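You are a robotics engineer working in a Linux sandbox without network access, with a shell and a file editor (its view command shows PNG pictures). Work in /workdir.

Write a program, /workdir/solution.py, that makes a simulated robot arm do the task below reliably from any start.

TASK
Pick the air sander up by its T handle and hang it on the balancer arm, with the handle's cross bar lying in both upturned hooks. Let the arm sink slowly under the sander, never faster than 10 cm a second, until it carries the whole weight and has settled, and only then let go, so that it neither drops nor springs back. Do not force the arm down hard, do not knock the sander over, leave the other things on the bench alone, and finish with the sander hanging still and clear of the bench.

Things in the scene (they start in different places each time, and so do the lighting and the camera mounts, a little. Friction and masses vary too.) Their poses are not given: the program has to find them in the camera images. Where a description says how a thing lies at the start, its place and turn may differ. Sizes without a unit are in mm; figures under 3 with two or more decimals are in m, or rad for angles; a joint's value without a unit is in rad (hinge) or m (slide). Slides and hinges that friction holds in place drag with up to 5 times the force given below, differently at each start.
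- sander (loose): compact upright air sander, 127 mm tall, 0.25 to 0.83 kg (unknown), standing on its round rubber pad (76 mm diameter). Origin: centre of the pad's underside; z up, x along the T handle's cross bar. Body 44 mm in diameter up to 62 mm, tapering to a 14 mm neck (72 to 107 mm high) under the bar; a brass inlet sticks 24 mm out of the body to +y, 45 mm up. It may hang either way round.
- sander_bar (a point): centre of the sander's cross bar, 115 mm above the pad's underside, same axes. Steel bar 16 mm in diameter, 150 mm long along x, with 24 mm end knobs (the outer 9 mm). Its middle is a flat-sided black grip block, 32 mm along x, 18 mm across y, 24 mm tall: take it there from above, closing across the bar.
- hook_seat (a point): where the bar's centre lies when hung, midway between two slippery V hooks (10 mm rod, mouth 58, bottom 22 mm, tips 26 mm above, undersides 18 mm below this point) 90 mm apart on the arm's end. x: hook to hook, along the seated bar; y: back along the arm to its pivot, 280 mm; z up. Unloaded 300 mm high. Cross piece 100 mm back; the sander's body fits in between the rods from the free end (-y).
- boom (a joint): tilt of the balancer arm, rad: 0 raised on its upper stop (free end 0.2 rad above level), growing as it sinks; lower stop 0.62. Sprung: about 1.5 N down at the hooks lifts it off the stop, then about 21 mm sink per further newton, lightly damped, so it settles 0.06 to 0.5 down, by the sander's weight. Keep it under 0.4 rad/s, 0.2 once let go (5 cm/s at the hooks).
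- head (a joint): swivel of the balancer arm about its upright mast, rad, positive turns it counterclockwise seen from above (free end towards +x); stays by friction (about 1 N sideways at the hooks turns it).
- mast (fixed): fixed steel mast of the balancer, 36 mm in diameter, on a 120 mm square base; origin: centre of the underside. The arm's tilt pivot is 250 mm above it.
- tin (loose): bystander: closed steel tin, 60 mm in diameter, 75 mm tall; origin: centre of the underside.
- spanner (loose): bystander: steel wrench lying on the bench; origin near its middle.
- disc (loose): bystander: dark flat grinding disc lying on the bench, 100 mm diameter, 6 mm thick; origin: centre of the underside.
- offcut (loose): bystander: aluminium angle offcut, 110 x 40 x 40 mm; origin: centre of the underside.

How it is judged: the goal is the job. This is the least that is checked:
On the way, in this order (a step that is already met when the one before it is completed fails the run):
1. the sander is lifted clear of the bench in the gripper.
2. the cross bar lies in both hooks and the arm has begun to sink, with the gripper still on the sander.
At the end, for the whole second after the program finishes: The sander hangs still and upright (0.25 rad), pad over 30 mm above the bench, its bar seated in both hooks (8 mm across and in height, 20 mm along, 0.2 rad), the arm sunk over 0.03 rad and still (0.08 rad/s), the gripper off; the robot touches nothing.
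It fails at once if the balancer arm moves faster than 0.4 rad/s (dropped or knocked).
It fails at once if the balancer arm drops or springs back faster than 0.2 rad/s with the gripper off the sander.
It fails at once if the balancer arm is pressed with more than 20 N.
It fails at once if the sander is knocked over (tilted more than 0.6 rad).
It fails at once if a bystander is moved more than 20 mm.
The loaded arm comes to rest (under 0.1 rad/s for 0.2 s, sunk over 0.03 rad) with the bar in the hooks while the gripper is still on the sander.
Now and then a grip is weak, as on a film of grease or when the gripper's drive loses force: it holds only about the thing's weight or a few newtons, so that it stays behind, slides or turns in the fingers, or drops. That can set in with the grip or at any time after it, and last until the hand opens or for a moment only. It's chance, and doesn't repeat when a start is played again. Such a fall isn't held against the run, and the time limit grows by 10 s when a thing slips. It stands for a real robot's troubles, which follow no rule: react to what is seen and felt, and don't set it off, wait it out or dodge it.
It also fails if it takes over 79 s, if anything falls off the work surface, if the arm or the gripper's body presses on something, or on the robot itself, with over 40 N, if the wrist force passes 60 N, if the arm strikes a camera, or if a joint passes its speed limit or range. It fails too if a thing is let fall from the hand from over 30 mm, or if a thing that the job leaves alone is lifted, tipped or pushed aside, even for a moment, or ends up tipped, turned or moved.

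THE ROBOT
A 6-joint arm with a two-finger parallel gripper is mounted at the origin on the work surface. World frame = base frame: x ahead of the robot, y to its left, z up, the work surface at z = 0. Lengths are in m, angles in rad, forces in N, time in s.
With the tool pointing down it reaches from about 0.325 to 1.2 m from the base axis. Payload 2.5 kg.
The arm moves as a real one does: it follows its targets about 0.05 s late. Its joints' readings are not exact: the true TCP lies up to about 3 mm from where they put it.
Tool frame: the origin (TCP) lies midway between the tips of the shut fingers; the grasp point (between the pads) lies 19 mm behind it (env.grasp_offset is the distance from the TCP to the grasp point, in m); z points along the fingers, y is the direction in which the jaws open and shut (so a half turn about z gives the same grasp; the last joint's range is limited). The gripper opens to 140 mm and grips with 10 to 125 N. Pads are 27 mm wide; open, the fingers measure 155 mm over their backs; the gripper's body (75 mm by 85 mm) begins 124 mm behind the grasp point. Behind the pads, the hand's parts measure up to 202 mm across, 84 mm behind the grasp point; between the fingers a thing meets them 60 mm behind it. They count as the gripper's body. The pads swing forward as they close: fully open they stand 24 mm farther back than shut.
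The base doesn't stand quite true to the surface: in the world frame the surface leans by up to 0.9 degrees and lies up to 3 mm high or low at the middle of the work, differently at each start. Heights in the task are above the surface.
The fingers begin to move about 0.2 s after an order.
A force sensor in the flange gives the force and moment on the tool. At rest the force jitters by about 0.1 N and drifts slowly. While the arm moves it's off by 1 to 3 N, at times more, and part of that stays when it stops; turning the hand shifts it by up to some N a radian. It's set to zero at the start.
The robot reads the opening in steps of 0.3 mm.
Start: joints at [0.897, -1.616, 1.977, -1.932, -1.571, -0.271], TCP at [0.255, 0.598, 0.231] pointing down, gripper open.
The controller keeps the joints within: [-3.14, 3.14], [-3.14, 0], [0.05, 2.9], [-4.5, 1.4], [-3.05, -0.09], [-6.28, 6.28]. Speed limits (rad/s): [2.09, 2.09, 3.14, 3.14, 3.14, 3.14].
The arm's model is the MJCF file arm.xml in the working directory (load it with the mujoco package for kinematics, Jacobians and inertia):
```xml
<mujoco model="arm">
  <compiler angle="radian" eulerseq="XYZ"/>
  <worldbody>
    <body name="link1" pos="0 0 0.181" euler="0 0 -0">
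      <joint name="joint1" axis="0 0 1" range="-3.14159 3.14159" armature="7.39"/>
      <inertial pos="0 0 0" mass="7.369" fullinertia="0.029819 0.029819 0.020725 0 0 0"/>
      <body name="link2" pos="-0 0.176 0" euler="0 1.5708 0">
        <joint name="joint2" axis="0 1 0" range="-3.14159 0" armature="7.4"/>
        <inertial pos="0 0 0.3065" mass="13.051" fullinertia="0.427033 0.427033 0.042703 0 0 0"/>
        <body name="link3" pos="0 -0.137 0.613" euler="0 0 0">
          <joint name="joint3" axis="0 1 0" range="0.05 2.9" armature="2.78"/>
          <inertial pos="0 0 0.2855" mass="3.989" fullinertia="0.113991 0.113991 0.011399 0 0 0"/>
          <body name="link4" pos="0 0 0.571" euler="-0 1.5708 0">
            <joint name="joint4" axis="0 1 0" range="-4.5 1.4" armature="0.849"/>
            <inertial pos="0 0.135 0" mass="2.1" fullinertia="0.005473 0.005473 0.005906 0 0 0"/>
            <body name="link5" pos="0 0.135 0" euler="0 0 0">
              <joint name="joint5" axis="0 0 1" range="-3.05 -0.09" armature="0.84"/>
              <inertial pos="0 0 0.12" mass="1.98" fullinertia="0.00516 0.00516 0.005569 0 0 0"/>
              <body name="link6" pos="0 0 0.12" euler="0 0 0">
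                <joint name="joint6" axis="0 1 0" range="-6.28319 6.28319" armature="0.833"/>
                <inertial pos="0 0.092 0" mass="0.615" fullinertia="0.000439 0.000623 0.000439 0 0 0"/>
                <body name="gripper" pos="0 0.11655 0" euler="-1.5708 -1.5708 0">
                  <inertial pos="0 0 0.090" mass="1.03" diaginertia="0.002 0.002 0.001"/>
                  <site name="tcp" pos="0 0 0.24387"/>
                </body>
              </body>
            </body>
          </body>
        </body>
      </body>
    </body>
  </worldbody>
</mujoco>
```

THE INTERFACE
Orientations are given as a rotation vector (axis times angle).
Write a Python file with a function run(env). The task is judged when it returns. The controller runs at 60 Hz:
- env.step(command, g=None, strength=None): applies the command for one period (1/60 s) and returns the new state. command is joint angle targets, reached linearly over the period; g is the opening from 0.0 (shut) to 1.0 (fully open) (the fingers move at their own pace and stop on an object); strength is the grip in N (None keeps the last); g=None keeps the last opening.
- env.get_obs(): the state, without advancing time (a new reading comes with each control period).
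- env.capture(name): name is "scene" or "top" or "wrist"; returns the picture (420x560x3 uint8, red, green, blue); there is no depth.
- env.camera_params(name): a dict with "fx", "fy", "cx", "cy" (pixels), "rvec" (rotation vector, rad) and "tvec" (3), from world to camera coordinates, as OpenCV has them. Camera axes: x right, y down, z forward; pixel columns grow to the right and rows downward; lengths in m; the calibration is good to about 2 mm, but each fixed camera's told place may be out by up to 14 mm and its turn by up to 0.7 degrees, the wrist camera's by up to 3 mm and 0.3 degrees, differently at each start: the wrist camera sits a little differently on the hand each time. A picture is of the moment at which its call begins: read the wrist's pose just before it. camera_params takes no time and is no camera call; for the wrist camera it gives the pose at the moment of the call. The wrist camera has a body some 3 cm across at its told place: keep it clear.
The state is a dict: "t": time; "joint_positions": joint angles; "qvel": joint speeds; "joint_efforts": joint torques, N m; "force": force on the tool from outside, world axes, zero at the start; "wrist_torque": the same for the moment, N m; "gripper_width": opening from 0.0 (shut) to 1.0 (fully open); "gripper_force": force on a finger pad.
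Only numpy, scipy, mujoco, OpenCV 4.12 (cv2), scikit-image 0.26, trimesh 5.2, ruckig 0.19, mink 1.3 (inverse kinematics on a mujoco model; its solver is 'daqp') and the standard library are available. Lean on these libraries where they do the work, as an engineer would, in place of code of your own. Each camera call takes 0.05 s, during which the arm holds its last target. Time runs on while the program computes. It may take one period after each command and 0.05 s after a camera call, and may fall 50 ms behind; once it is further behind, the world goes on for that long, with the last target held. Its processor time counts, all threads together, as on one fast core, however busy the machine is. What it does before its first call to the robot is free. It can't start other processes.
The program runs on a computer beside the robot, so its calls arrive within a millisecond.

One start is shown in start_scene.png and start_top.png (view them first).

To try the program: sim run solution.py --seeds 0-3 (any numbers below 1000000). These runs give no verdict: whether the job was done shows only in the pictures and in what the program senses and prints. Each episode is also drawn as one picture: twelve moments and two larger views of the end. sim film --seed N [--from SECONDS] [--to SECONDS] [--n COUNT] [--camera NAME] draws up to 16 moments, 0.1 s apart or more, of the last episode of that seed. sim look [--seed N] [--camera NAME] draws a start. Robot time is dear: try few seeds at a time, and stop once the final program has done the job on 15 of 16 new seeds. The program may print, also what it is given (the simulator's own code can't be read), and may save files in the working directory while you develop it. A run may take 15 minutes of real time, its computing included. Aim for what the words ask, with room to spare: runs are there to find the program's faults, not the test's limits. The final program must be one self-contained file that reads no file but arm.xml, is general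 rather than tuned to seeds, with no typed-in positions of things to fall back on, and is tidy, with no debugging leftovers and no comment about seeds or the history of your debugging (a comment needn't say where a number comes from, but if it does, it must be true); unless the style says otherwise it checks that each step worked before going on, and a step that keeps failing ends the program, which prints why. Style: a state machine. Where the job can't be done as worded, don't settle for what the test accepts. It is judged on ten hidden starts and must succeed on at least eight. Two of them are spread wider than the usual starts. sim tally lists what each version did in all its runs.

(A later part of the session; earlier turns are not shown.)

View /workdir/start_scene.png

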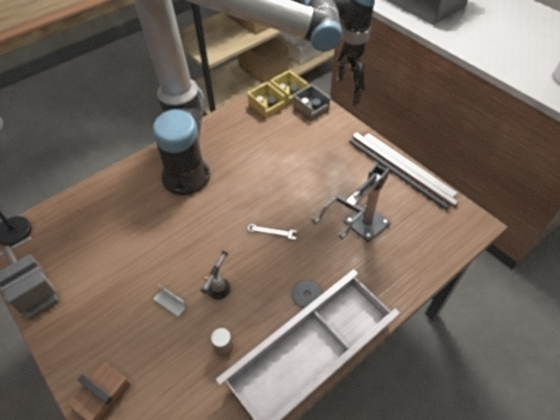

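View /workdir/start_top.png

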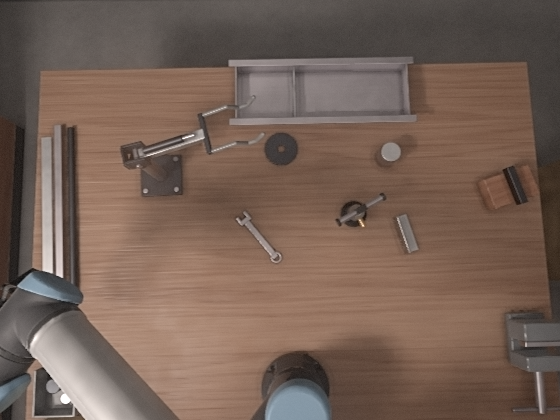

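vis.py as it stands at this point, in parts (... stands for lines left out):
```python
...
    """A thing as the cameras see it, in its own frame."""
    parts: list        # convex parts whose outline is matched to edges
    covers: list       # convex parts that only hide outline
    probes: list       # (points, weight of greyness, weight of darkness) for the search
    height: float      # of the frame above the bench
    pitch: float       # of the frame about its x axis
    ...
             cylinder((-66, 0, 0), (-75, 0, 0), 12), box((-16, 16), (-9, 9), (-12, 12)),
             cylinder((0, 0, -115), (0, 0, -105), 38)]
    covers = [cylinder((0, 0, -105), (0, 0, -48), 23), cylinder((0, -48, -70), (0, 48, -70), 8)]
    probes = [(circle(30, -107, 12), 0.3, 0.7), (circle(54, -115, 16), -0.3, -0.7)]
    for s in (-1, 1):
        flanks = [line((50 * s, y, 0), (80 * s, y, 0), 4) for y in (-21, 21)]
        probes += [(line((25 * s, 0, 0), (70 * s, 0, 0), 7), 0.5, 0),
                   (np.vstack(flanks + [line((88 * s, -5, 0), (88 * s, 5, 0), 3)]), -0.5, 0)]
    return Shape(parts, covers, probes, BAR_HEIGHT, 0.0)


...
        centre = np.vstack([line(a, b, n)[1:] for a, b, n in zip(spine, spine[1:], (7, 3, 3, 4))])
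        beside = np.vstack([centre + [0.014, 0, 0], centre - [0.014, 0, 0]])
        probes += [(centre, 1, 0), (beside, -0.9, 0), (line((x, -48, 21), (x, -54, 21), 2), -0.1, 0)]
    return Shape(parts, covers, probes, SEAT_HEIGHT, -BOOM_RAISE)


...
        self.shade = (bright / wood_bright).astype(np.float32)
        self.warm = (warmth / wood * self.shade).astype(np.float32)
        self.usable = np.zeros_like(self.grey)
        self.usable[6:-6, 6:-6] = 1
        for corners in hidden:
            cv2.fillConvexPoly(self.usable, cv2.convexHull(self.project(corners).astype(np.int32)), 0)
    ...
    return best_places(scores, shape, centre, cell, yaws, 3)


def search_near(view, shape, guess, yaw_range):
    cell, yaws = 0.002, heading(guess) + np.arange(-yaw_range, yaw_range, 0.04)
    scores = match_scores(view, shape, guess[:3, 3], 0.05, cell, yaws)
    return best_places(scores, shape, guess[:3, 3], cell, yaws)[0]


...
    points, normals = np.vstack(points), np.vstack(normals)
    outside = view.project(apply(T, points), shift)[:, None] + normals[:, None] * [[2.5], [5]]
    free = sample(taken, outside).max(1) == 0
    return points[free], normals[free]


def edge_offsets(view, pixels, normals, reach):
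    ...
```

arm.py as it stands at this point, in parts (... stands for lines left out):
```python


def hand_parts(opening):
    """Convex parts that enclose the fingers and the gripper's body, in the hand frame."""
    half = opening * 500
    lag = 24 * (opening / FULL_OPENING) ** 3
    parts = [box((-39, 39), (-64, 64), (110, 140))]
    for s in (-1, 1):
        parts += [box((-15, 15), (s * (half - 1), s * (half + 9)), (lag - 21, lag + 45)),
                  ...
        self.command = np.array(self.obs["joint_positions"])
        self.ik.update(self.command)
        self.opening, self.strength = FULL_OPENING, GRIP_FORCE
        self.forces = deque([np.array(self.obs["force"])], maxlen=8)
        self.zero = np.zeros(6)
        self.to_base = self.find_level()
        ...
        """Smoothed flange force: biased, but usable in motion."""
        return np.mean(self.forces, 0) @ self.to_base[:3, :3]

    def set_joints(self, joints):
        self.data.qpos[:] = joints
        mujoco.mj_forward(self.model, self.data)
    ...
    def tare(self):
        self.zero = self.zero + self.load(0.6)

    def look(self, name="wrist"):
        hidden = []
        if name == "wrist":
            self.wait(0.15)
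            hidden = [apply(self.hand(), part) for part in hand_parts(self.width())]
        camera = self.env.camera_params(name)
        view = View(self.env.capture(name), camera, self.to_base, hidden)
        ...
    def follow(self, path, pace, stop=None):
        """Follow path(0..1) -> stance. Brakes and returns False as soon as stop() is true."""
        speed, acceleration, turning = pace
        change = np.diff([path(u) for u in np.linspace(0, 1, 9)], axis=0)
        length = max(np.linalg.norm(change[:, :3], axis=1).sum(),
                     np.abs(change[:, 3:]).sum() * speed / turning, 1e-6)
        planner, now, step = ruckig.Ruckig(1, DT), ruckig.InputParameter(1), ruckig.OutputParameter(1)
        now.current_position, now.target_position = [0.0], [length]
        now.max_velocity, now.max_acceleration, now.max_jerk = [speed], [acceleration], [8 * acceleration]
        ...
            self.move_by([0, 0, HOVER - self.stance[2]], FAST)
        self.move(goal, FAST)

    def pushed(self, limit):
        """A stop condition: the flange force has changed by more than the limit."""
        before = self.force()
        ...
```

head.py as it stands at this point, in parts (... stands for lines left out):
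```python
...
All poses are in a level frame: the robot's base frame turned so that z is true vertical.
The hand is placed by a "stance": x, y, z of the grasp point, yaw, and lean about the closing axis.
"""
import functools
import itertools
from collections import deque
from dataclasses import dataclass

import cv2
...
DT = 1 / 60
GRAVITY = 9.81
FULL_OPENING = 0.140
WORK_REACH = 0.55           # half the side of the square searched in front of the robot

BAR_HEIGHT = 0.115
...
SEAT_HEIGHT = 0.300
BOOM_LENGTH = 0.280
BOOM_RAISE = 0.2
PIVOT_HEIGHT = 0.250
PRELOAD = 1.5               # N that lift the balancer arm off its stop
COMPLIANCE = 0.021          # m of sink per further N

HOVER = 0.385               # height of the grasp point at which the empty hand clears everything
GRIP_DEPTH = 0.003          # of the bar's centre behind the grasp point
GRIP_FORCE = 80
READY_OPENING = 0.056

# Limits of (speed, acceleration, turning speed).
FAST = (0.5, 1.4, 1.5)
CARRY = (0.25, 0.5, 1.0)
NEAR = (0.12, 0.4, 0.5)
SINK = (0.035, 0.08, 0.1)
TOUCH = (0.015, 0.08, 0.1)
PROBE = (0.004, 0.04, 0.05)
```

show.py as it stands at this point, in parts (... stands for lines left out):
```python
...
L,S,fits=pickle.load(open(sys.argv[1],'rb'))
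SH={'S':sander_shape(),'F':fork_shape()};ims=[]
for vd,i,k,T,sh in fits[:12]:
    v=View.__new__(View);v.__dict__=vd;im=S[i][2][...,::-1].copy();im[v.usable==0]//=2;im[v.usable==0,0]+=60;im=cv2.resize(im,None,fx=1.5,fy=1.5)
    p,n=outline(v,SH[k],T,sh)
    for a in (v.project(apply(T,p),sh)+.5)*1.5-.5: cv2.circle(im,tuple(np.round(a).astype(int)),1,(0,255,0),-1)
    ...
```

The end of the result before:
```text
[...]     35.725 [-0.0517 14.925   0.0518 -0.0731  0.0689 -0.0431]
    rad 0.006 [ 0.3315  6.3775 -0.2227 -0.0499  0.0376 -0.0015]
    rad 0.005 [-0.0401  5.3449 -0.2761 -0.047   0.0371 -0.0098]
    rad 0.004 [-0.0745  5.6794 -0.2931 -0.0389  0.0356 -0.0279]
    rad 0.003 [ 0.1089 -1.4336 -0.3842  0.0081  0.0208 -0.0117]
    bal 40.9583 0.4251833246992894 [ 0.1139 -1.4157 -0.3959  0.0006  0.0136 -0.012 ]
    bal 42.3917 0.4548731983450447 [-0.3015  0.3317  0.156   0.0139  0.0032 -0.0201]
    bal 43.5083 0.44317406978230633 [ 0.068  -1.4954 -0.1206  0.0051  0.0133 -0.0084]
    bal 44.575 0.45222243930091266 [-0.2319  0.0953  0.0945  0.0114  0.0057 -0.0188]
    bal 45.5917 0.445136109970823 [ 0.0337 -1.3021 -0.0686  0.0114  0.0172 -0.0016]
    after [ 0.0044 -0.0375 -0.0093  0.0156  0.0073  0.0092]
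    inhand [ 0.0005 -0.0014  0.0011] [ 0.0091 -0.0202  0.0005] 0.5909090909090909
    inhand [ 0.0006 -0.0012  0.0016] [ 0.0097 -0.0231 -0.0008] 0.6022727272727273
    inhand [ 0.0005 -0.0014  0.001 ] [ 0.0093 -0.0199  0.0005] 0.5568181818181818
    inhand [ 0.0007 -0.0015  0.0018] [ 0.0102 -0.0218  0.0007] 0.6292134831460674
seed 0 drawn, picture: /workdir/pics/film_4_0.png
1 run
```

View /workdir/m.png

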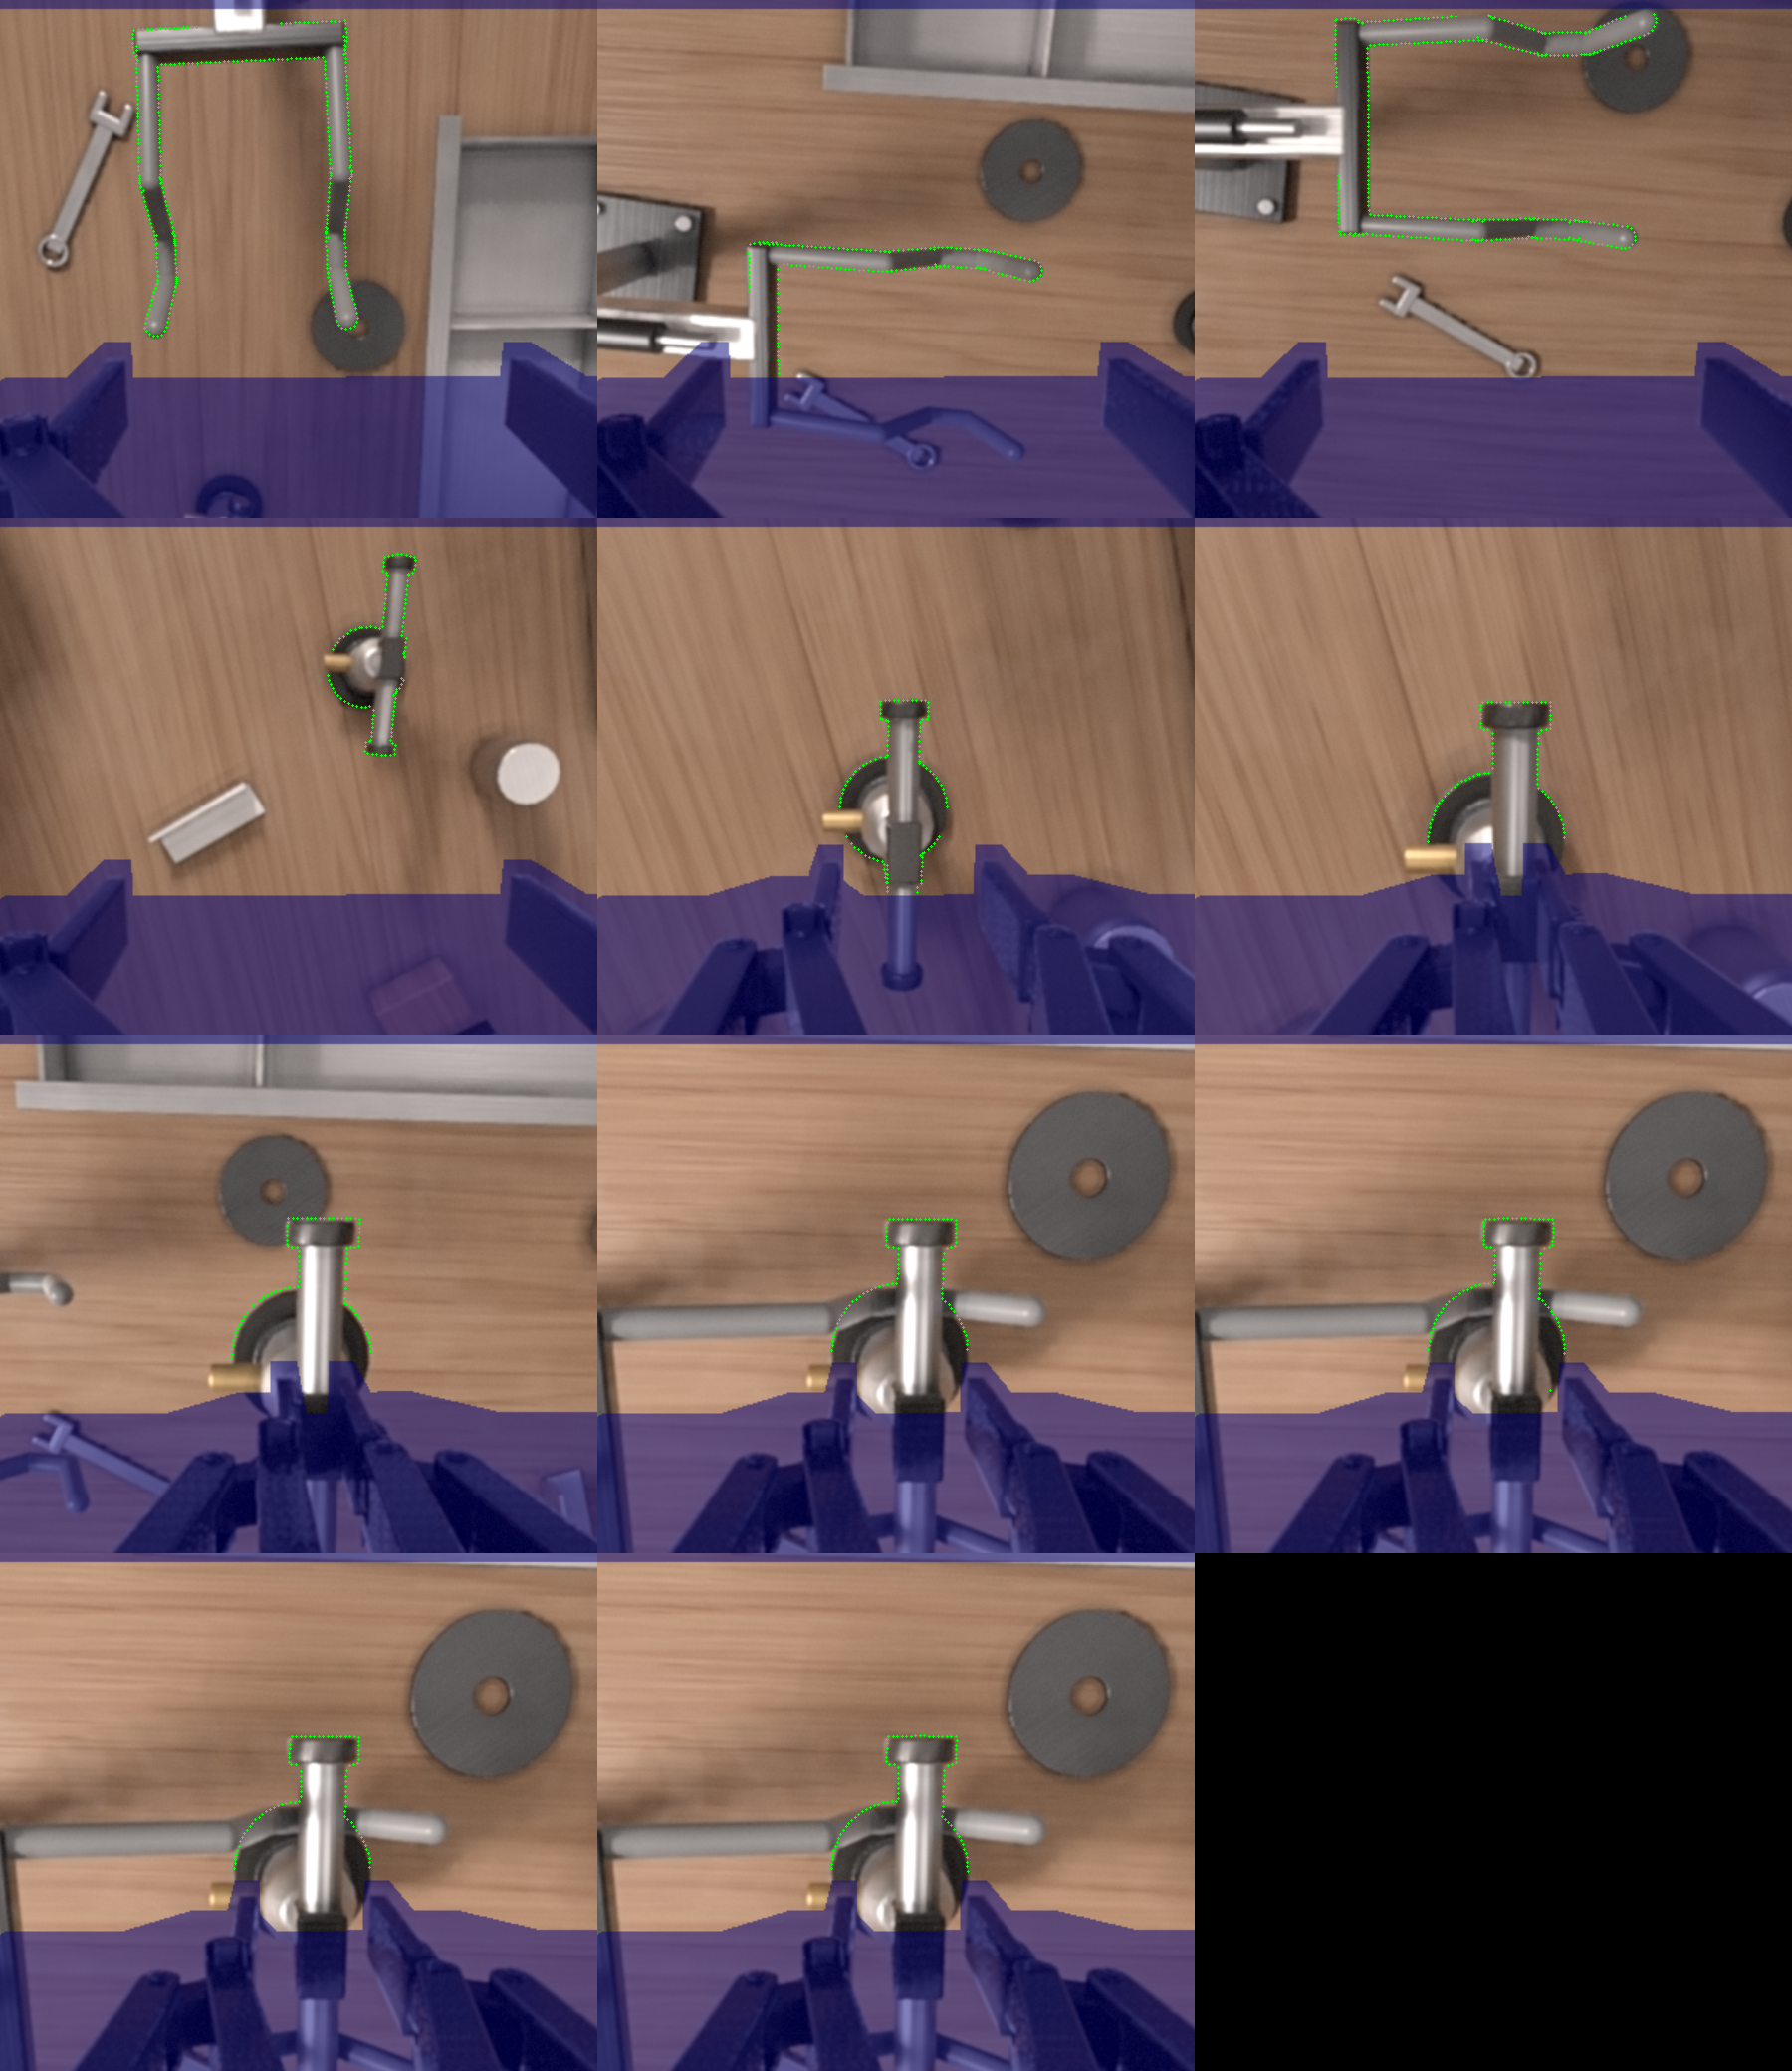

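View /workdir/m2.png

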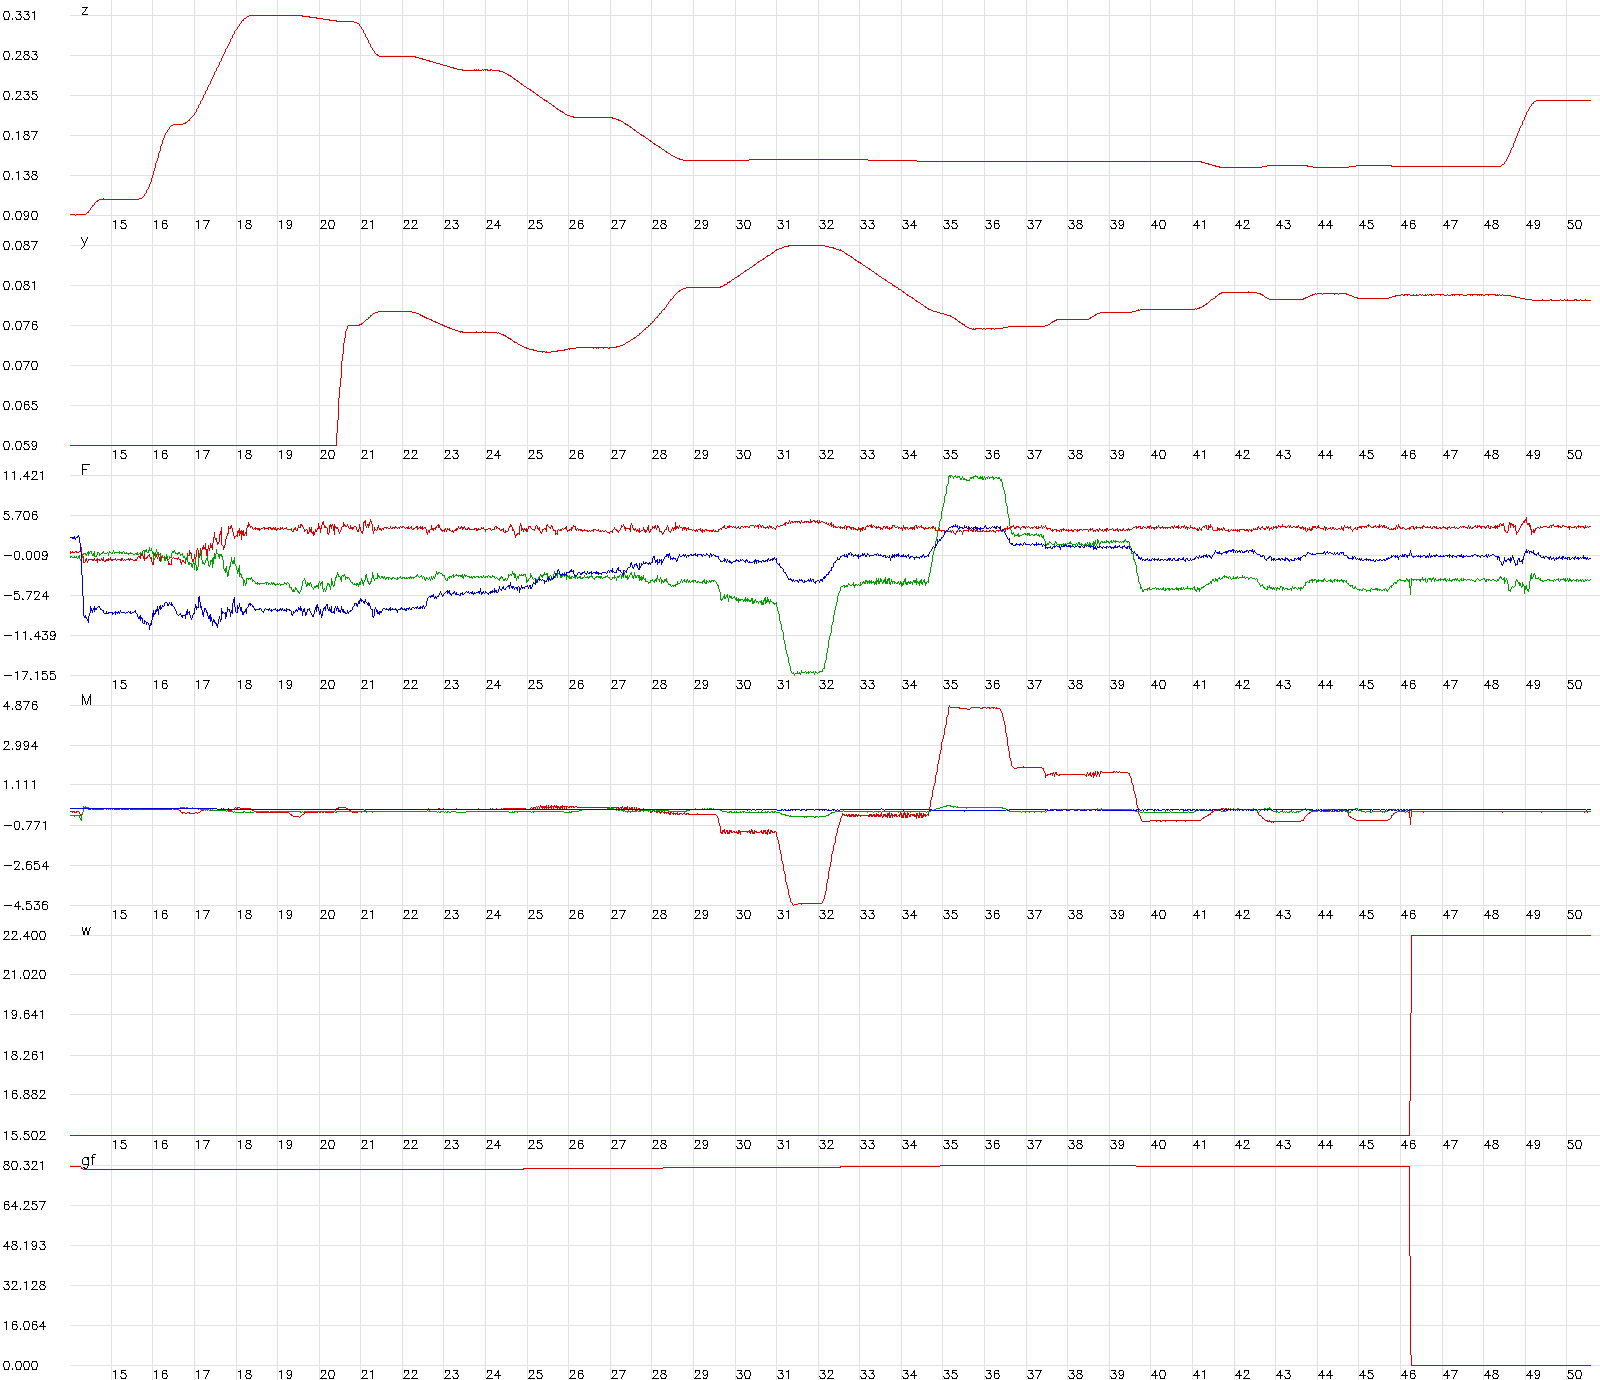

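```bash
cd /workdir; python - <<'E'
s=open('vis.py').read()
s=s.replace('''    probes: list       #''','''    seams: np.ndarray  # points on edges inside the outline that run across x
    probes: list       #''')
s=s.replace('''    probes = [(circle(30, -107''','''    seams = np.array([(x, y, np.sqrt(64 - y * y)) for x in (-16, 16) for y in np.arange(-4, 4.1)]) / 1000
    probes = [(circle(30, -107''')
s=s.replace("Shape(parts, covers, probes, BAR","Shape(parts, covers, seams, probes, BAR").replace("Shape(parts, covers, probes, SEAT","Shape(parts, covers, np.empty((0, 3)), probes, SEAT")
s=s.replace("self.usable[6:-6, 6:-6] = 1","self.usable[6:-30, 6:-6] = 1")
s=s.replace('''    return points[free], normals[free]
''','''    points, normals = points[free], normals[free]
    if len(shape.seams):
        pixels = view.project(apply(T, shape.seams), shift)
        inward = view.project(apply(T, shape.seams * [0.9, 1, 1]), shift) - pixels
        seen = sample(view.usable, pixels[:, None])[:, 0] == 1
        points = np.vstack([points, shape.seams[seen]])
        normals = np.vstack([normals, (inward / np.hypot(*inward.T)[:, None])[seen]])
    return points, normals
''')
s=s.replace('''def search_near(view, shape, guess, yaw_range):
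''','''def search_near(view, shape, guess, yaw_range):
    """The best pose within a few centimetres of the guess, at its height."""
    shape = replace(shape, height=guess[2, 3])
''')
s=s.replace('''    return best_places(scores, shape, guess[:3, 3], cell, yaws)[0]''','''    return (best_places(scores, shape, guess[:3, 3], cell, yaws) or [guess])[0]''')
open('vis.py','w').write(s)

s=open('arm.py').read()
s=s.replace('''the fingers and the gripper's body, in the hand frame''','''the fingers and their links, in the hand frame''').replace("parts = [box((-39, 39), (-64, 64), (110, 140))]","parts = []")
s=s.replace('''        self.forces = deque([np.array(self.obs["force"])], maxlen=8)''','''        self.forces = deque(maxlen=6)''')
s=s.replace('''    def set_joints(''','''    def side_force(self):
        """Horizontal force on the fingers, from the flange's moment: quick and quiet, but with an offset."""
        return np.cross([0, 0, 1], self.obs["wrist_torque"] @ self.to_base[:3, :3]) / SENSOR_LEVER

    def set_joints(''')
s=s.replace('''    def look(self, name="wrist"):
        hidden = []
        if name == "wrist":
            self.wait(0.15)
            hidden = [apply''','''    def look(self, name="wrist", hidden=()):
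        if name == "wrist":
            self.wait(0.15)
            hidden = list(hidden) + [apply''')
a=s.index("        change = np.diff");b=s.index("        planner, now")
s=s[:a]+'''        points = np.array([path(u) for u in np.linspace(0, 1, 9)])
        change = np.diff(points, axis=0)
        swing = np.diff(np.unwrap(np.arctan2(points[:, 1], points[:, 0])))
        spin = np.abs([swing, change[:, 3] - swing, change[:, 4]]).max()
        length = len(change) * max(np.linalg.norm(change[:, :3], axis=1).max(), spin * speed / turning, 1e-7)
'''+s[b:]
s=s.replace('''    def pushed(self''','''    def ease_fingers(self, opening, speed):
        """Change the opening gradually, starting from where the fingers are."""
        start = self.width()
        for self.opening in np.linspace(start, opening, 2 + int(abs(opening - start) / speed / DT)):
            self.step()

    def pushed(self''')
open('arm.py','w').write(s)

s=open('head.py').read()
s=s.replace("from collections import deque","from collections import Counter, deque").replace("import dataclass","import dataclass, replace")
s=s.replace('''WORK_REACH =''','''CAMERA_IN_HAND = np.array([0.0725, 0.0174, 0.205])
SENSOR_LEVER = 0.32         # moment at the flange per newton sideways at the grasp point
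MIN_RADIUS = 0.36           # nearest to the base axis that the hand goes to look
WORK_REACH =''')
s=s.replace('''PIVOT_HEIGHT = 0.250
''','''MAX_SINK = 0.58             # rad, short of the lower stop
PIVOT_HEIGHT = 0.250
''')
s=s.replace('''
HOVER =''','''WALL_STIFFNESS = 10000      # N/m, of the held bar against the side of a hook
WEIGHTS = (2.0, 9.0)        # N, plausible for the sander

HOVER =''')
s=s.replace('''GRIP_FORCE = 80
READY_OPENING = 0.056
''','''GRIP_FORCE = 80
READY_OPENING = 0.050
TRIAL_LIFT = 0.020
CARRY_LIFT = 0.100          # puts the pad above the tin
ENTRY_GAP = 0.13            # of the bar in front of the seat before going in
ENTRY_RISE = 0.058          # of the bar above the seat while going in
BALANCED = 0.06             # N that the hand may still bear when it lets go
MAX_FAILURES = 3            # of any one step
''')
s=s.replace("SINK = (0.035, 0.08, 0.1)","SINK = (0.035, 0.12, 0.1)")
open('head.py','w').write(s)
E
cat > job.py <<'E'

# ---------------------------------------------------------------- the job

class State(enum.Enum):
    SURVEY = enum.auto()
    MEASURE_HOOKS = enum.auto()
    LOCATE = enum.auto()
    GRASP = enum.auto()
    LIFT = enum.auto()
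    CARRY = enum.auto()
    SINK = enum.auto()
    SEAT = enum.auto()
    BALANCE = enum.auto()
    RELEASE = enum.auto()
    VERIFY = enum.auto()
    PUT_BACK = enum.auto()
    RECOVER = enum.auto()
    DONE = enum.auto()


class StepFailed(Exception):
    """A step's check failed; retry is the state to go on from, or None if there is no remedy."""

    def __init__(self, reason, retry):
        super().__init__(reason)
        self.retry = retry


class Balancer:
    """Where the hooks are for a given tilt of the arm."""

    def __init__(self, seat):
        self.seat, self.yaw = seat, heading(seat)
        self.axes = turn("z", self.yaw)
        rise = SEAT_HEIGHT - PIVOT_HEIGHT
        self.arm = np.array([0, -np.sqrt(BOOM_LENGTH ** 2 - rise ** 2), rise])
        self.pivot = seat[:3, 3] - self.axes @ self.arm

    def bar_at(self, tilt, outward=0.0):
        """The bar's centre, moved outward from the seat. Negative tilts continue straight up from the raised seat."""
        arm = turn("x", max(tilt, 0)) @ self.arm * (1 + outward / BOOM_LENGTH)
        return self.pivot + self.axes @ arm - [0, 0, min(tilt, 0) * BOOM_LENGTH]

    def directions(self, tilt):
        """Unit vectors at the seat: outward along the arm, and upward along the seat's arc."""
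        outward = (self.bar_at(max(tilt, 0)) - self.pivot) / BOOM_LENGTH
        return outward, np.cross(outward, self.axes[:, 0])

    def tilt_at(self, height):
        level = np.arcsin(self.arm[2] / BOOM_LENGTH)
        return level - np.arcsin(np.clip((height - self.pivot[2]) / BOOM_LENGTH, -1, 1))

    def hooks_at(self, tilt):
        return pose(self.bar_at(tilt), self.axes @ turn("x", tilt - BOOM_RAISE))


def tilt_under(weight):
    return np.clip((weight - PRELOAD) * COMPLIANCE / BOOM_LENGTH, 0, MAX_SINK)


def nearest_half_turn(yaw, reference):
    return reference + wrap(2 * (yaw - reference)) / 2


class Job:
    """The state machine. Each state's method returns the next state or raises StepFailed."""

    def __init__(self, env):
        self.sander_shape, self.fork_shape = sander_shape(), fork_shape()
        self.robot = Robot(env)
        self.home = stance_at([*self.robot.stance[:2], HOVER], self.robot.stance[3])
        self.hook_guesses, self.sander_guesses = [], []
        self.camera_shift = np.zeros(3)
        self.balancer = None
        self.sander = None          # last measured pose of the bar
        self.hanging = False        # whether that pose is in the hooks
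        self.pick = None            # stance of the last grasp
        self.weight = None
        self.bar_in_hand = np.zeros(3)
        self.hang_yaw = self.lean = 0.0
        self.tilt = self.outward = 0.0

    def run(self):
        state, failures = State.SURVEY, Counter()
        while state is not State.DONE:
            try:
                state = getattr(self, state.name.lower())()
            except StepFailed as failure:
                failures[state] += 1
                self.report(f"{state.name} failed: {failure}")
                if failure.retry is None or failures[state] >= MAX_FAILURES:
                    self.report(f"giving up, because {failure}")
                    return
                state = failure.retry
        self.report("done: the sander hangs still in the hooks")

    def report(self, text):
        print(f"{self.robot.obs['t']:5.1f} s  {text}")

    # ------------------------------------------------------------ helpers

    def look_from(self, thing, x, y, yaw, hidden=()):
        """Take a picture with the wrist camera high above a point (x, y) of the thing."""
        place = (apply(thing, [x, y, 0]) - turn("z", yaw) @ CAMERA_IN_HAND)[:2]
        place *= max(1, MIN_RADIUS / np.linalg.norm(place))
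        self.robot.travel(stance_at([*place, HOVER], yaw))
        return self.robot.look(hidden=hidden)

    def hook_parts(self):
        """The hooks, where they cover the hanging sander's outline."""
        hooks = self.balancer.hooks_at(self.tilt)
        return [apply(hooks, part) for part in self.fork_shape.parts] if self.hanging else []

    def fit_sander(self, views, start, spread):
        sander, _, share = fit_edges(views, self.sander_shape, start, spread, self.camera_shift)
        return sander, share

    def grasp_yaw(self, sander):
        """Of the two ways round, the one with less turning, unless it brings the camera near the hooks."""
        hooks = KDTree(apply(self.balancer.seat, np.vstack(self.fork_shape.parts))[:, :2])

        def room(yaw):
            camera = sander[:3, 3] + turn("z", yaw) @ CAMERA_IN_HAND
            return min(hooks.query(camera[:2])[0], 0.06)

        near = nearest_half_turn(heading(sander), self.balancer.yaw)
        far = near - np.copysign(np.pi, near - self.balancer.yaw)
        return near if self.hanging else max((near, far), key=room)

    def lost(self):
        return self.robot.width() < BLOCK_WIDTH / 2

    def check_held(self):
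        if self.lost():
            raise StepFailed("the sander has slipped out of the fingers", State.RECOVER)

    def carry_to(self, stance, pace):
        pushed = self.robot.pushed(12)
        completed = self.robot.move(stance, pace, lambda: self.lost() or pushed())
        if not completed:
            self.robot.wait(0.3)
        self.check_held()
        if not completed:
            raise StepFailed("the sander has met an obstacle", None)

    def see_in_hand(self):
        """Measure how the sander sits in the fingers. Returns how far it has slid down and turned."""
        view, hand = self.robot.look(), self.robot.hand()
        fits = []
        for slid, turned in itertools.product((0, 0.012, 0.024), (0, -0.12, 0.12, -0.25, 0.25)):
            start = hand @ pose([0, 0, GRIP_DEPTH - slid], turn("y", turned))
            fits.append(self.fit_sander([view], start, [0.003, 0.001, 0.01, 0.005, 0.1, 0.005]))
            if fits[-1][1] > 0.8:
                break
        sander, share = max(fits, key=lambda fit: fit[1])
        self.check_held()
        if share < 0.5:
            raise StepFailed("the sander cannot be made out in the fingers", State.PUT_BACK)
        held = np.linalg.inv(hand) @ sander
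        self.bar_in_hand = held[:3, 3] * [1, 0, 1]
        turned = np.arctan2(held[0, 2], held[2, 2])
        self.lean = -turned if abs(turned) > 0.03 else 0.0
        return GRIP_DEPTH - held[2, 3], turned

    def stance_for(self, bar):
        """The stance that holds the sander upright with its bar at the given place, along the hooks."""
        offset = turn("z", self.hang_yaw) @ turn("y", self.lean) @ self.bar_in_hand
        return stance_at(bar - offset, self.hang_yaw, self.lean)

    def entry(self, gap):
        return self.stance_for(self.balancer.seat[:3, 3] + self.balancer.axes @ [0, -gap, ENTRY_RISE])

    def guide(self, tilt, outward, pace, stop=None):
        """Take the bar along the seat's arc to a tilt and an outward offset."""
        start = np.array([self.tilt, self.outward])
        change = np.array([tilt, outward]) - start
        mismatch = self.robot.stance - self.stance_for(self.balancer.bar_at(*start))

        def path(u):
            self.tilt, self.outward = start + u * change
            return self.stance_for(self.balancer.bar_at(self.tilt, self.outward)) + (1 - u) * mismatch

        completed = self.robot.follow(path, pace, lambda: self.lost() or bool(stop and stop()))
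        self.check_held()
        return completed

    def borne(self):
        """What the hand bears: weight along the arc, force outward along the arm, moment about the closing axis."""
        load = self.robot.load()
        self.check_held()
        outward, upward = self.balancer.directions(self.tilt)
        return -load[:3] @ upward, load[:3] @ outward, load[3:] @ turn("z", self.hang_yaw)[:, 1]

    def sink_to(self, tilt):
        """Sink along the arc, stepping aside if the bar bears on a side of the hooks."""
        along = -self.balancer.axes[:, 1]
        for _ in range(5):
            before = self.robot.side_force()

            def side():
                return (self.robot.side_force() - before) @ along

            if self.guide(tilt, self.outward, SINK, lambda: abs(side()) > 1 + 0.6 * self.weight):
                return
            self.guide(self.tilt, self.outward + np.copysign(0.003, side()), TOUCH)
            self.robot.wait(0.15)
        raise StepFailed("the bar keeps catching on the hooks", State.PUT_BACK)

    def watch_hanging(self, guess):
        """Watch from above until the sander is still. Returns its pose, or None if it is not at the guess."""
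        last = None
        calm = 0
        for _ in range(30):
            view = self.robot.look(hidden=self.hook_parts())
            start = search_near(view, self.sander_shape, guess, 0.1) if last is None else last
            sander, share = self.fit_sander([view], start, [0.005, 0.005, 0.01, 0.05, 0.01, 0.03])
            if share < 0.5:
                last, calm = None, min(calm, 0) - 1
                if calm <= -12:
                    return None
                continue
            ends = [[0.07, 0, 0], [0, 0, -BAR_HEIGHT], [-0.07, 0, 0]]
            moved = np.inf if last is None else np.abs(view.project(apply(sander, ends))
                                                       - view.project(apply(last, ends))).max()
            last, calm = sander, max(calm, 0) + 1 if moved < 1.0 else 0
            if calm >= 3:
                return sander
        raise StepFailed("the sander keeps swinging", State.RECOVER)

    # ------------------------------------------------------------ states

    def survey(self):
        """Find the hooks and the sander roughly with the fixed cameras."""
        robot = self.robot
        robot.opening = FULL_OPENING
        robot.travel(self.home)
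        top, scene = robot.look("top"), robot.look("scene")
        self.hook_guesses = survey(top, scene, self.fork_shape, np.arange(-np.pi, np.pi, 0.08))
        self.sander_guesses = survey(top, scene, self.sander_shape, np.arange(0, np.pi, 0.15))
        self.hanging = False
        if not (self.hook_guesses and self.sander_guesses):
            raise StepFailed("the fixed cameras show nothing like the hooks and the sander", State.SURVEY)
        return State.MEASURE_HOOKS

    def measure_hooks(self):
        """Measure the hooks from three sides, which also gives the wrist camera's mounting error."""
        hooks = self.hook_guesses.pop(0)
        views = [self.look_from(hooks, 0, 0.035, heading(hooks) + np.pi / 2)]
        hooks = search_near(views[0], self.fork_shape, hooks, 0.25)
        views += [self.look_from(hooks, x, 0.045, heading(hooks)) for x in (0.08, -0.02)]
        hooks, shift, share = fit_edges(views, self.fork_shape, hooks, [0.01, 0.01, 0.01, 0.01, 0.003, 0.1],
                                        np.zeros(3), 0.003)
        if share < 0.6:
            raise StepFailed(f"the hooks do not match the pictures ({share:.0%})",
                             State.MEASURE_HOOKS if self.hook_guesses else State.SURVEY)
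        self.balancer, self.camera_shift = Balancer(hooks), shift
        self.robot.tare()
        self.report(f"hook seat at {hooks[:3, 3].round(4)}, yaw {heading(hooks):.3f}, match {share:.0%}")
        return State.LOCATE

    def locate(self):
        """Measure the sander from high above and again from just over its bar."""
        robot = self.robot
        guess = self.sander_guesses.pop(0)
        retry = State.LOCATE if self.sander_guesses else State.SURVEY
        swing = 0.05 if self.hanging else 0.002
        spread = [0.01, 0.01, 0.008, swing, 0.002, 0.1]
        robot.opening = READY_OPENING
        yaw = self.grasp_yaw(guess)
        guess = pose(guess[:3, 3], turn("z", yaw))
        side = np.copysign(0.09, (robot.stance[:3] - guess[:3, 3]) @ guess[:3, 1])
        views = [self.look_from(guess, 0, side, yaw, self.hook_parts())]
        sander, share = self.fit_sander(views, search_near(views[0], self.sander_shape, guess, 0.4), spread)
        if share < 0.55:
            raise StepFailed(f"no upright sander is seen where expected ({share:.0%})", retry)

        yaw = self.grasp_yaw(sander)
        sander = pose(sander[:3, 3], turn("z", yaw))
        robot.travel(stance_at([*sander[:2, 3], HOVER], yaw))
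        if not robot.move(stance_at(sander[:3, 3] + [0, 0, 0.075], yaw), FAST, robot.pushed(15)):
            raise StepFailed("the hand has met an obstacle above the sander", State.SURVEY)
        views.append(robot.look(hidden=self.hook_parts()))
        self.sander, share = self.fit_sander(views, sander, spread)
        if share < 0.55:
            raise StepFailed(f"the close view does not match the sander ({share:.0%})", retry)
        self.report(f"sander's bar at {self.sander[:3, 3].round(4)}, yaw {heading(self.sander):.3f}, "
                    f"match {share:.0%}")
        return State.GRASP

    def grasp(self):
        """Close the fingers across the grip block."""
        robot = self.robot
        yaw = nearest_half_turn(heading(self.sander), robot.stance[3])
        self.pick = stance_at(self.sander[:3, 3] - [0, 0, GRIP_DEPTH], yaw)
        self.sander_guesses = [self.sander]
        if not robot.move(self.pick, NEAR, robot.pushed(8)):
            raise StepFailed("the fingers have met an obstacle on the way down", State.LOCATE)
        robot.strength = GRIP_FORCE
        robot.ease_fingers(BLOCK_WIDTH - 0.004, 0.03 if self.hanging else 0.08)
        robot.opening = 0.0
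        robot.wait(0.4)
        if abs(robot.width() - BLOCK_WIDTH) > 0.005:
            width = robot.width()
            self.open_fingers()
            raise StepFailed(f"the fingers have stopped at {1000 * width:.0f} mm, not on the block", State.LOCATE)
        self.bar_in_hand, self.lean = np.array([0, 0, GRIP_DEPTH]), 0.0
        if not self.hanging:
            self.hang_yaw = nearest_half_turn(self.balancer.yaw, yaw)
            return State.LIFT
        self.hang_yaw = yaw
        self.tilt = self.balancer.tilt_at(self.sander[2, 3])
        self.outward = (self.sander[:3, 3] - self.balancer.bar_at(self.tilt)) @ self.balancer.directions(self.tilt)[0]
        self.bar_in_hand = turn("z", -yaw) @ (self.balancer.bar_at(self.tilt, self.outward) - self.pick[:3])
        return State.BALANCE

    def open_fingers(self):
        self.robot.ease_fingers(BLOCK_WIDTH + 0.003, 0.015)
        self.robot.opening = READY_OPENING
        self.robot.wait(0.45)

    def lift(self):
        """Lift the sander off the bench, weigh it and check the grip."""
        robot = self.robot
        self.carry_to(self.pick + stance_at([0, 0, TRIAL_LIFT], 0), NEAR)
        weight = -robot.load(0.2)[2]
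        slid, turned = self.see_in_hand()
        if not WEIGHTS[0] < weight < WEIGHTS[1]:
            raise StepFailed(f"the hand bears {weight:.1f} N, which is not the sander's weight", State.PUT_BACK)
        if slid > 0.009 or abs(turned) > 0.08 or robot.obs["gripper_force"] < GRIP_FORCE / 2:
            raise StepFailed(f"the grip is weak (slid {1000 * slid:.0f} mm, turned {turned:.2f} rad, "
                             f"{robot.obs['gripper_force']:.0f} N on the pads)", State.PUT_BACK)
        self.weight = weight
        self.report(f"lifted: {weight:.2f} N, slid {1000 * slid:.1f} mm, turned {turned:.3f} rad")
        return State.CARRY

    def route(self):
        """Stances from the pick to the front of the hooks, clear of the bystanders and the hooks' tips."""
        raised = self.pick + stance_at([0, 0, CARRY_LIFT], 0)
        outward = -self.balancer.axes[:, 1]
        short = ENTRY_GAP - (raised[:3] - self.balancer.seat[:3, 3]) @ outward
        detour = [raised + stance_at(short * outward, 0)] if short > 0 else []
        return [raised] + detour + [self.entry(ENTRY_GAP)]

    def carry(self):
        """Bring the sander in between the rods from the free end, its bar above the hooks."""
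        for stance in self.route():
            self.carry_to(stance, CARRY)
        slid, turned = self.see_in_hand()
        self.report(f"at the hooks: slid {1000 * slid:.1f} mm, turned {turned:.3f} rad")
        if slid > 0.005 or self.lean:
            self.carry_to(self.entry(ENTRY_GAP), NEAR)
        self.carry_to(self.entry(0), CARRY)
        self.tilt, self.outward = -ENTRY_RISE / BOOM_LENGTH, 0.0
        return State.SINK

    def sink(self):
        """Lower the bar into the hooks and on until the arm takes nearly all the weight."""
        self.sink_to(max(0.75 * tilt_under(self.weight), 0.045))
        for _ in range(5):
            weight, _, _ = self.borne()
            self.report(f"sunk {self.tilt:.3f} rad, the hand bears {weight:.2f} N")
            if self.weight - weight < PRELOAD / 2:
                raise StepFailed("the hooks take no weight", State.PUT_BACK)
            if abs(weight) < 0.25:
                return State.SEAT
            self.sink_to(min(self.tilt + 0.95 * weight * COMPLIANCE / BOOM_LENGTH, MAX_SINK))
        raise StepFailed("the arm does not take over the weight", State.PUT_BACK)

    def seat(self):
        """Slide the bar to the lower corner of the hooks' flat bottoms, where it will stay once free."""
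        robot = self.robot
        downhill = 1 if self.tilt > BOOM_RAISE else -1
        outward, _ = self.balancer.directions(self.tilt)
        offset = self.borne()[1] - robot.side_force() @ outward
        limit = 0.5 * self.weight

        def at_wall():
            return -downhill * (robot.side_force() @ outward + offset) > limit

        if self.guide(self.tilt, self.outward + downhill * 0.013, PROBE, at_wall):
            raise StepFailed("the side of the hooks is not felt", State.PUT_BACK)
        overrun = PROBE[0] * 0.08 + limit / WALL_STIFFNESS
        self.guide(self.tilt, self.outward - downhill * overrun, PROBE)
        return State.BALANCE

    def balance(self):
        """Trim height, reach and lean until the hand bears nothing and both hooks are loaded."""
        for _ in range(10):
            weight, push, moment = self.borne()
            self.report(f"sunk {self.tilt:.3f} rad, out {1000 * self.outward:.1f} mm: the hand bears "
                        f"{weight:.2f} N down, {push:.2f} N outward, {moment:.3f} N m")
            one_sided = abs(moment) > 0.03 + 0.02 * self.weight
            if abs(weight) < BALANCED and abs(push) < 0.3 * self.weight and not one_sided:
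                return State.RELEASE
            if one_sided:
                self.lean += np.copysign(0.012, moment)
            self.guide(min(self.tilt + 0.8 * weight * COMPLIANCE / BOOM_LENGTH, MAX_SINK),
                       self.outward + push / WALL_STIFFNESS, TOUCH)
        raise StepFailed("the load on the hand does not settle to zero", State.SEAT)

    def release(self):
        """Open slowly and leave straight upwards."""
        robot = self.robot
        self.open_fingers()
        if robot.width() < READY_OPENING - 0.01:
            raise StepFailed("the fingers do not open", State.RELEASE)
        robot.move(stance_at(robot.stance[:3] + [0, 0, 0.08], self.hang_yaw), NEAR)
        self.hanging = True
        return State.VERIFY

    def verify(self):
        """See that the sander hangs still and upright in the hooks, and feel that the hand is free."""
        seat = pose(self.balancer.bar_at(self.tilt, self.outward), turn("z", self.hang_yaw))
        sander = self.watch_hanging(seat)
        if sander is None:
            raise StepFailed("the sander is not seen in the hooks", State.SURVEY)
        error = np.linalg.inv(seat) @ sander
        self.report(f"hanging {(1000 * error[:3, 3]).round(1)} mm from where it was let go, "
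                    f"{np.arccos(min(error[2, 2], 1)):.3f} rad from upright")
        if np.any(np.abs(error[:3, 3]) > [0.015, 0.008, 0.03]) or error[2, 2] < np.cos(0.2):
            raise StepFailed("the sander does not hang properly", State.RECOVER)
        if np.linalg.norm(self.robot.load(0.2)[:3]) > 1.0:
            raise StepFailed("the hand still touches something", State.RECOVER)
        return State.DONE

    def put_back(self):
        """Stand the sander where it was picked up, to begin again with a fresh grip."""
        robot = self.robot
        from_hooks = robot.stance[2] > self.pick[2] + TRIAL_LIFT + 0.005
        if from_hooks:
            if self.tilt > -ENTRY_RISE / BOOM_LENGTH:
                self.guide(-ENTRY_RISE / BOOM_LENGTH, 0.0, SINK)
            for stance in self.route()[::-1]:
                self.carry_to(stance, CARRY)
            self.carry_to(self.pick + stance_at([0, 0, 2 * TRIAL_LIFT], 0, self.lean), NEAR)
        if robot.load(0.2)[2] < -WEIGHTS[0] / 2:
            robot.move(self.pick + stance_at([0, 0, -0.001], 0, self.lean), SET_DOWN, robot.pushed(2.5))
        self.open_fingers()
        robot.move_by([0, 0, 0.06], NEAR)
        self.tilt = -ENTRY_RISE / BOOM_LENGTH
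        return State.SURVEY if from_hooks else State.LOCATE

    def recover(self):
        """The sander is out of the hand: look for it in the hooks, at the pick or anywhere on the bench."""
        robot = self.robot
        robot.opening = READY_OPENING
        place = robot.stance[:3]
        in_fork = np.linalg.norm((place - self.balancer.seat[:3, 3])[:2]) < 0.05 and self.weight is not None
        robot.travel(stance_at([*place[:2], max(place[2], HOVER)], robot.stance[3]))
        self.hanging = in_fork
        if in_fork:
            self.tilt = tilt_under(self.weight)
            guess = pose(self.balancer.bar_at(self.tilt), turn("z", self.hang_yaw))
            sander = self.watch_hanging(guess)
            if sander is not None:
                self.sander_guesses = [sander]
                return State.LOCATE
        self.hanging, self.tilt = False, -ENTRY_RISE / BOOM_LENGTH
        if np.linalg.norm((place - self.pick[:3])[:2]) < 0.03:
            self.sander_guesses = [self.sander]
            return State.LOCATE
        return State.SURVEY


def run(env):
    Job(env).run()
E
sed -i 's/^import functools/import enum\nimport functools/; s/^PROBE = /SET_DOWN = (0.008, 0.08, 0.1)\nPROBE = /' head.py
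sed -i 's/^        self.tilt = self.outward = 0.0/        self.tilt, self.outward = -ENTRY_RISE \/ BOOM_LENGTH, 0.0/' job.py
cat > devrun.py <<'E'

FITS=[];_fe=fit_edges;_look=Robot.look;_of=Job.open_fingers
def fit_edges(views,shape,*a,**k):
    r=_fe(views,shape,*a,**k)
    for v in views: FITS.append((v,'S' if len(shape.seams) else 'F',r[0],r[1]))
    return r
def look(s,*a,**k):
    v=_look(s,*a,**k); v.idx=len(s.env.shots)-1; return v
Robot.look=look
def of(s):
    r=s.robot; st=r.step; n=[0]; r.env.marks.append(len(r.env.shots))
    def step():
        st(); n[0]+=1
        if n[0]>20 and n[0]%2==0: r.env.capture('wrist')
    r.ease_fingers(BLOCK_WIDTH+.003,.015) if False else None
    r.env.capture('wrist'); r.ease_fingers(BLOCK_WIDTH+.003,.015); r.opening=READY_OPENING
    for i in range(22): r.step(); r.env.capture('wrist')
    r.env.marks.append(len(r.env.shots)); print('empty',r.load())
Job.open_fingers=of
def run(env):
    e=Spy(env); tag='%.4f'%env.camera_params('top')['tvec'][0]; print('tag',tag)
    try: Job(e).run()
    finally:
        last={v.idx:({k:(x.astype(np.float16) if k=='usable' else x) for k,x in v.__dict__.items() if k in('focal','centre','to_camera','usable')},v.idx,k,T,sh) for v,k,T,sh in FITS}
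        pickle.dump((e.log,e.shots,list(last.values())),open(f'd/r{tag}.pkl','wb')); pickle.dump(e.marks,open(f'd/m{tag}.pkl','wb'))
E
sed -i "s/v.__dict__=vd;/v.__dict__=vd;v.usable=v.usable.astype(np.float32);/" show.py
cat > build.sh <<'E'
cat head.py vis.py arm.py job.py > solution.py; cat solution.py dev.py devrun.py > x.py
E
sh build.sh; sim run x.py --seeds 1-3
```

```text
seed 1: ran (31.81 s, 0.78 s of it while the program computed)
  peaks (forces smoothed over 0.04 s; joint_speed as a share of its limit): {'wrist_N': 5.38, 'joint_speed': 0.47}
  printed:
    tag 0.0783
      7.5 s  hook seat at [0.5553 0.0726 0.3055], yaw 0.005, match 90%
     10.9 s  sander's bar at [ 0.6205 -0.1175  0.1224], yaw 0.830, match 75%
     14.1 s  lifted: 2.54 N, slid 6.7 mm, turned 0.007 rad
     16.8 s  at the hooks: slid 7.1 mm, turned 0.006 rad
     21.3 s  sunk 0.058 rad, the hand bears 0.41 N
     22.5 s  sunk 0.088 rad, the hand bears 0.05 N
     25.5 s  sunk 0.088 rad, out -5.2 mm: the hand bears -0.00 N down, 0.73 N outward, -0.007 N m
    empty [ 0.0271  0.0039 -0.0231 -0.0055  0.003  -0.0094]
     30.0 s  hanging [-0.   0.7  9.3] mm from where it was let go, 0.014 rad from upright
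     30.4 s  done: the sander hangs still in the hooks
seed 2: ran (15.21 s, 0.89 s of it while the program computed)
  peaks (forces smoothed over 0.04 s; joint_speed as a share of its limit): {'wrist_N': 8.36, 'joint_speed': 0.48}
  printed:
    tag 0.0353
      7.6 s  hook seat at [0.5334 0.1487 0.2959], yaw -0.056, match 88%
     11.2 s  sander's bar at [ 0.4747 -0.123   0.113 ], yaw 0.922, match 78%
     13.8 s  LIFT failed: the sander has met an obstacle
     13.8 s  giving up, because the sander has met an obstacle
seed 3: ran (33.9 s, 0.98 s of it while the program computed)
  peaks (forces smoothed over 0.04 s; joint_speed as a share of its limit): {'wrist_N': 6.11, 'joint_speed': 0.49}
  printed:
    tag 0.0529
      7.9 s  hook seat at [0.59   0.0534 0.2904], yaw -0.157, match 89%
     11.9 s  sander's bar at [ 0.4801 -0.2734  0.1063], yaw 1.137, match 76%
     15.1 s  lifted: 3.17 N, slid 0.0 mm, turned 0.003 rad
     18.6 s  at the hooks: slid -2.9 mm, turned -0.005 rad
     23.1 s  sunk 0.094 rad, the hand bears 0.28 N
     24.2 s  sunk 0.114 rad, the hand bears 0.00 N
     27.2 s  sunk 0.114 rad, out -4.6 mm: the hand bears -0.03 N down, 0.27 N outward, 0.019 N m
    empty [ 0.0103 -0.0041 -0.0237  0.008  -0.0047 -0.0059]
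     32.2 s  hanging [-10.9  -3.3 -28.5] mm from where it was let go, 0.051 rad from upright
     32.6 s  done: the sander hangs still in the hooks
seed 1 drawn, picture: /workdir/pics/film_7_1.png
seed 2 drawn, picture: /workdir/pics/film_7_2.png
seed 3 drawn, picture: /workdir/pics/film_7_3.png
3 run
```

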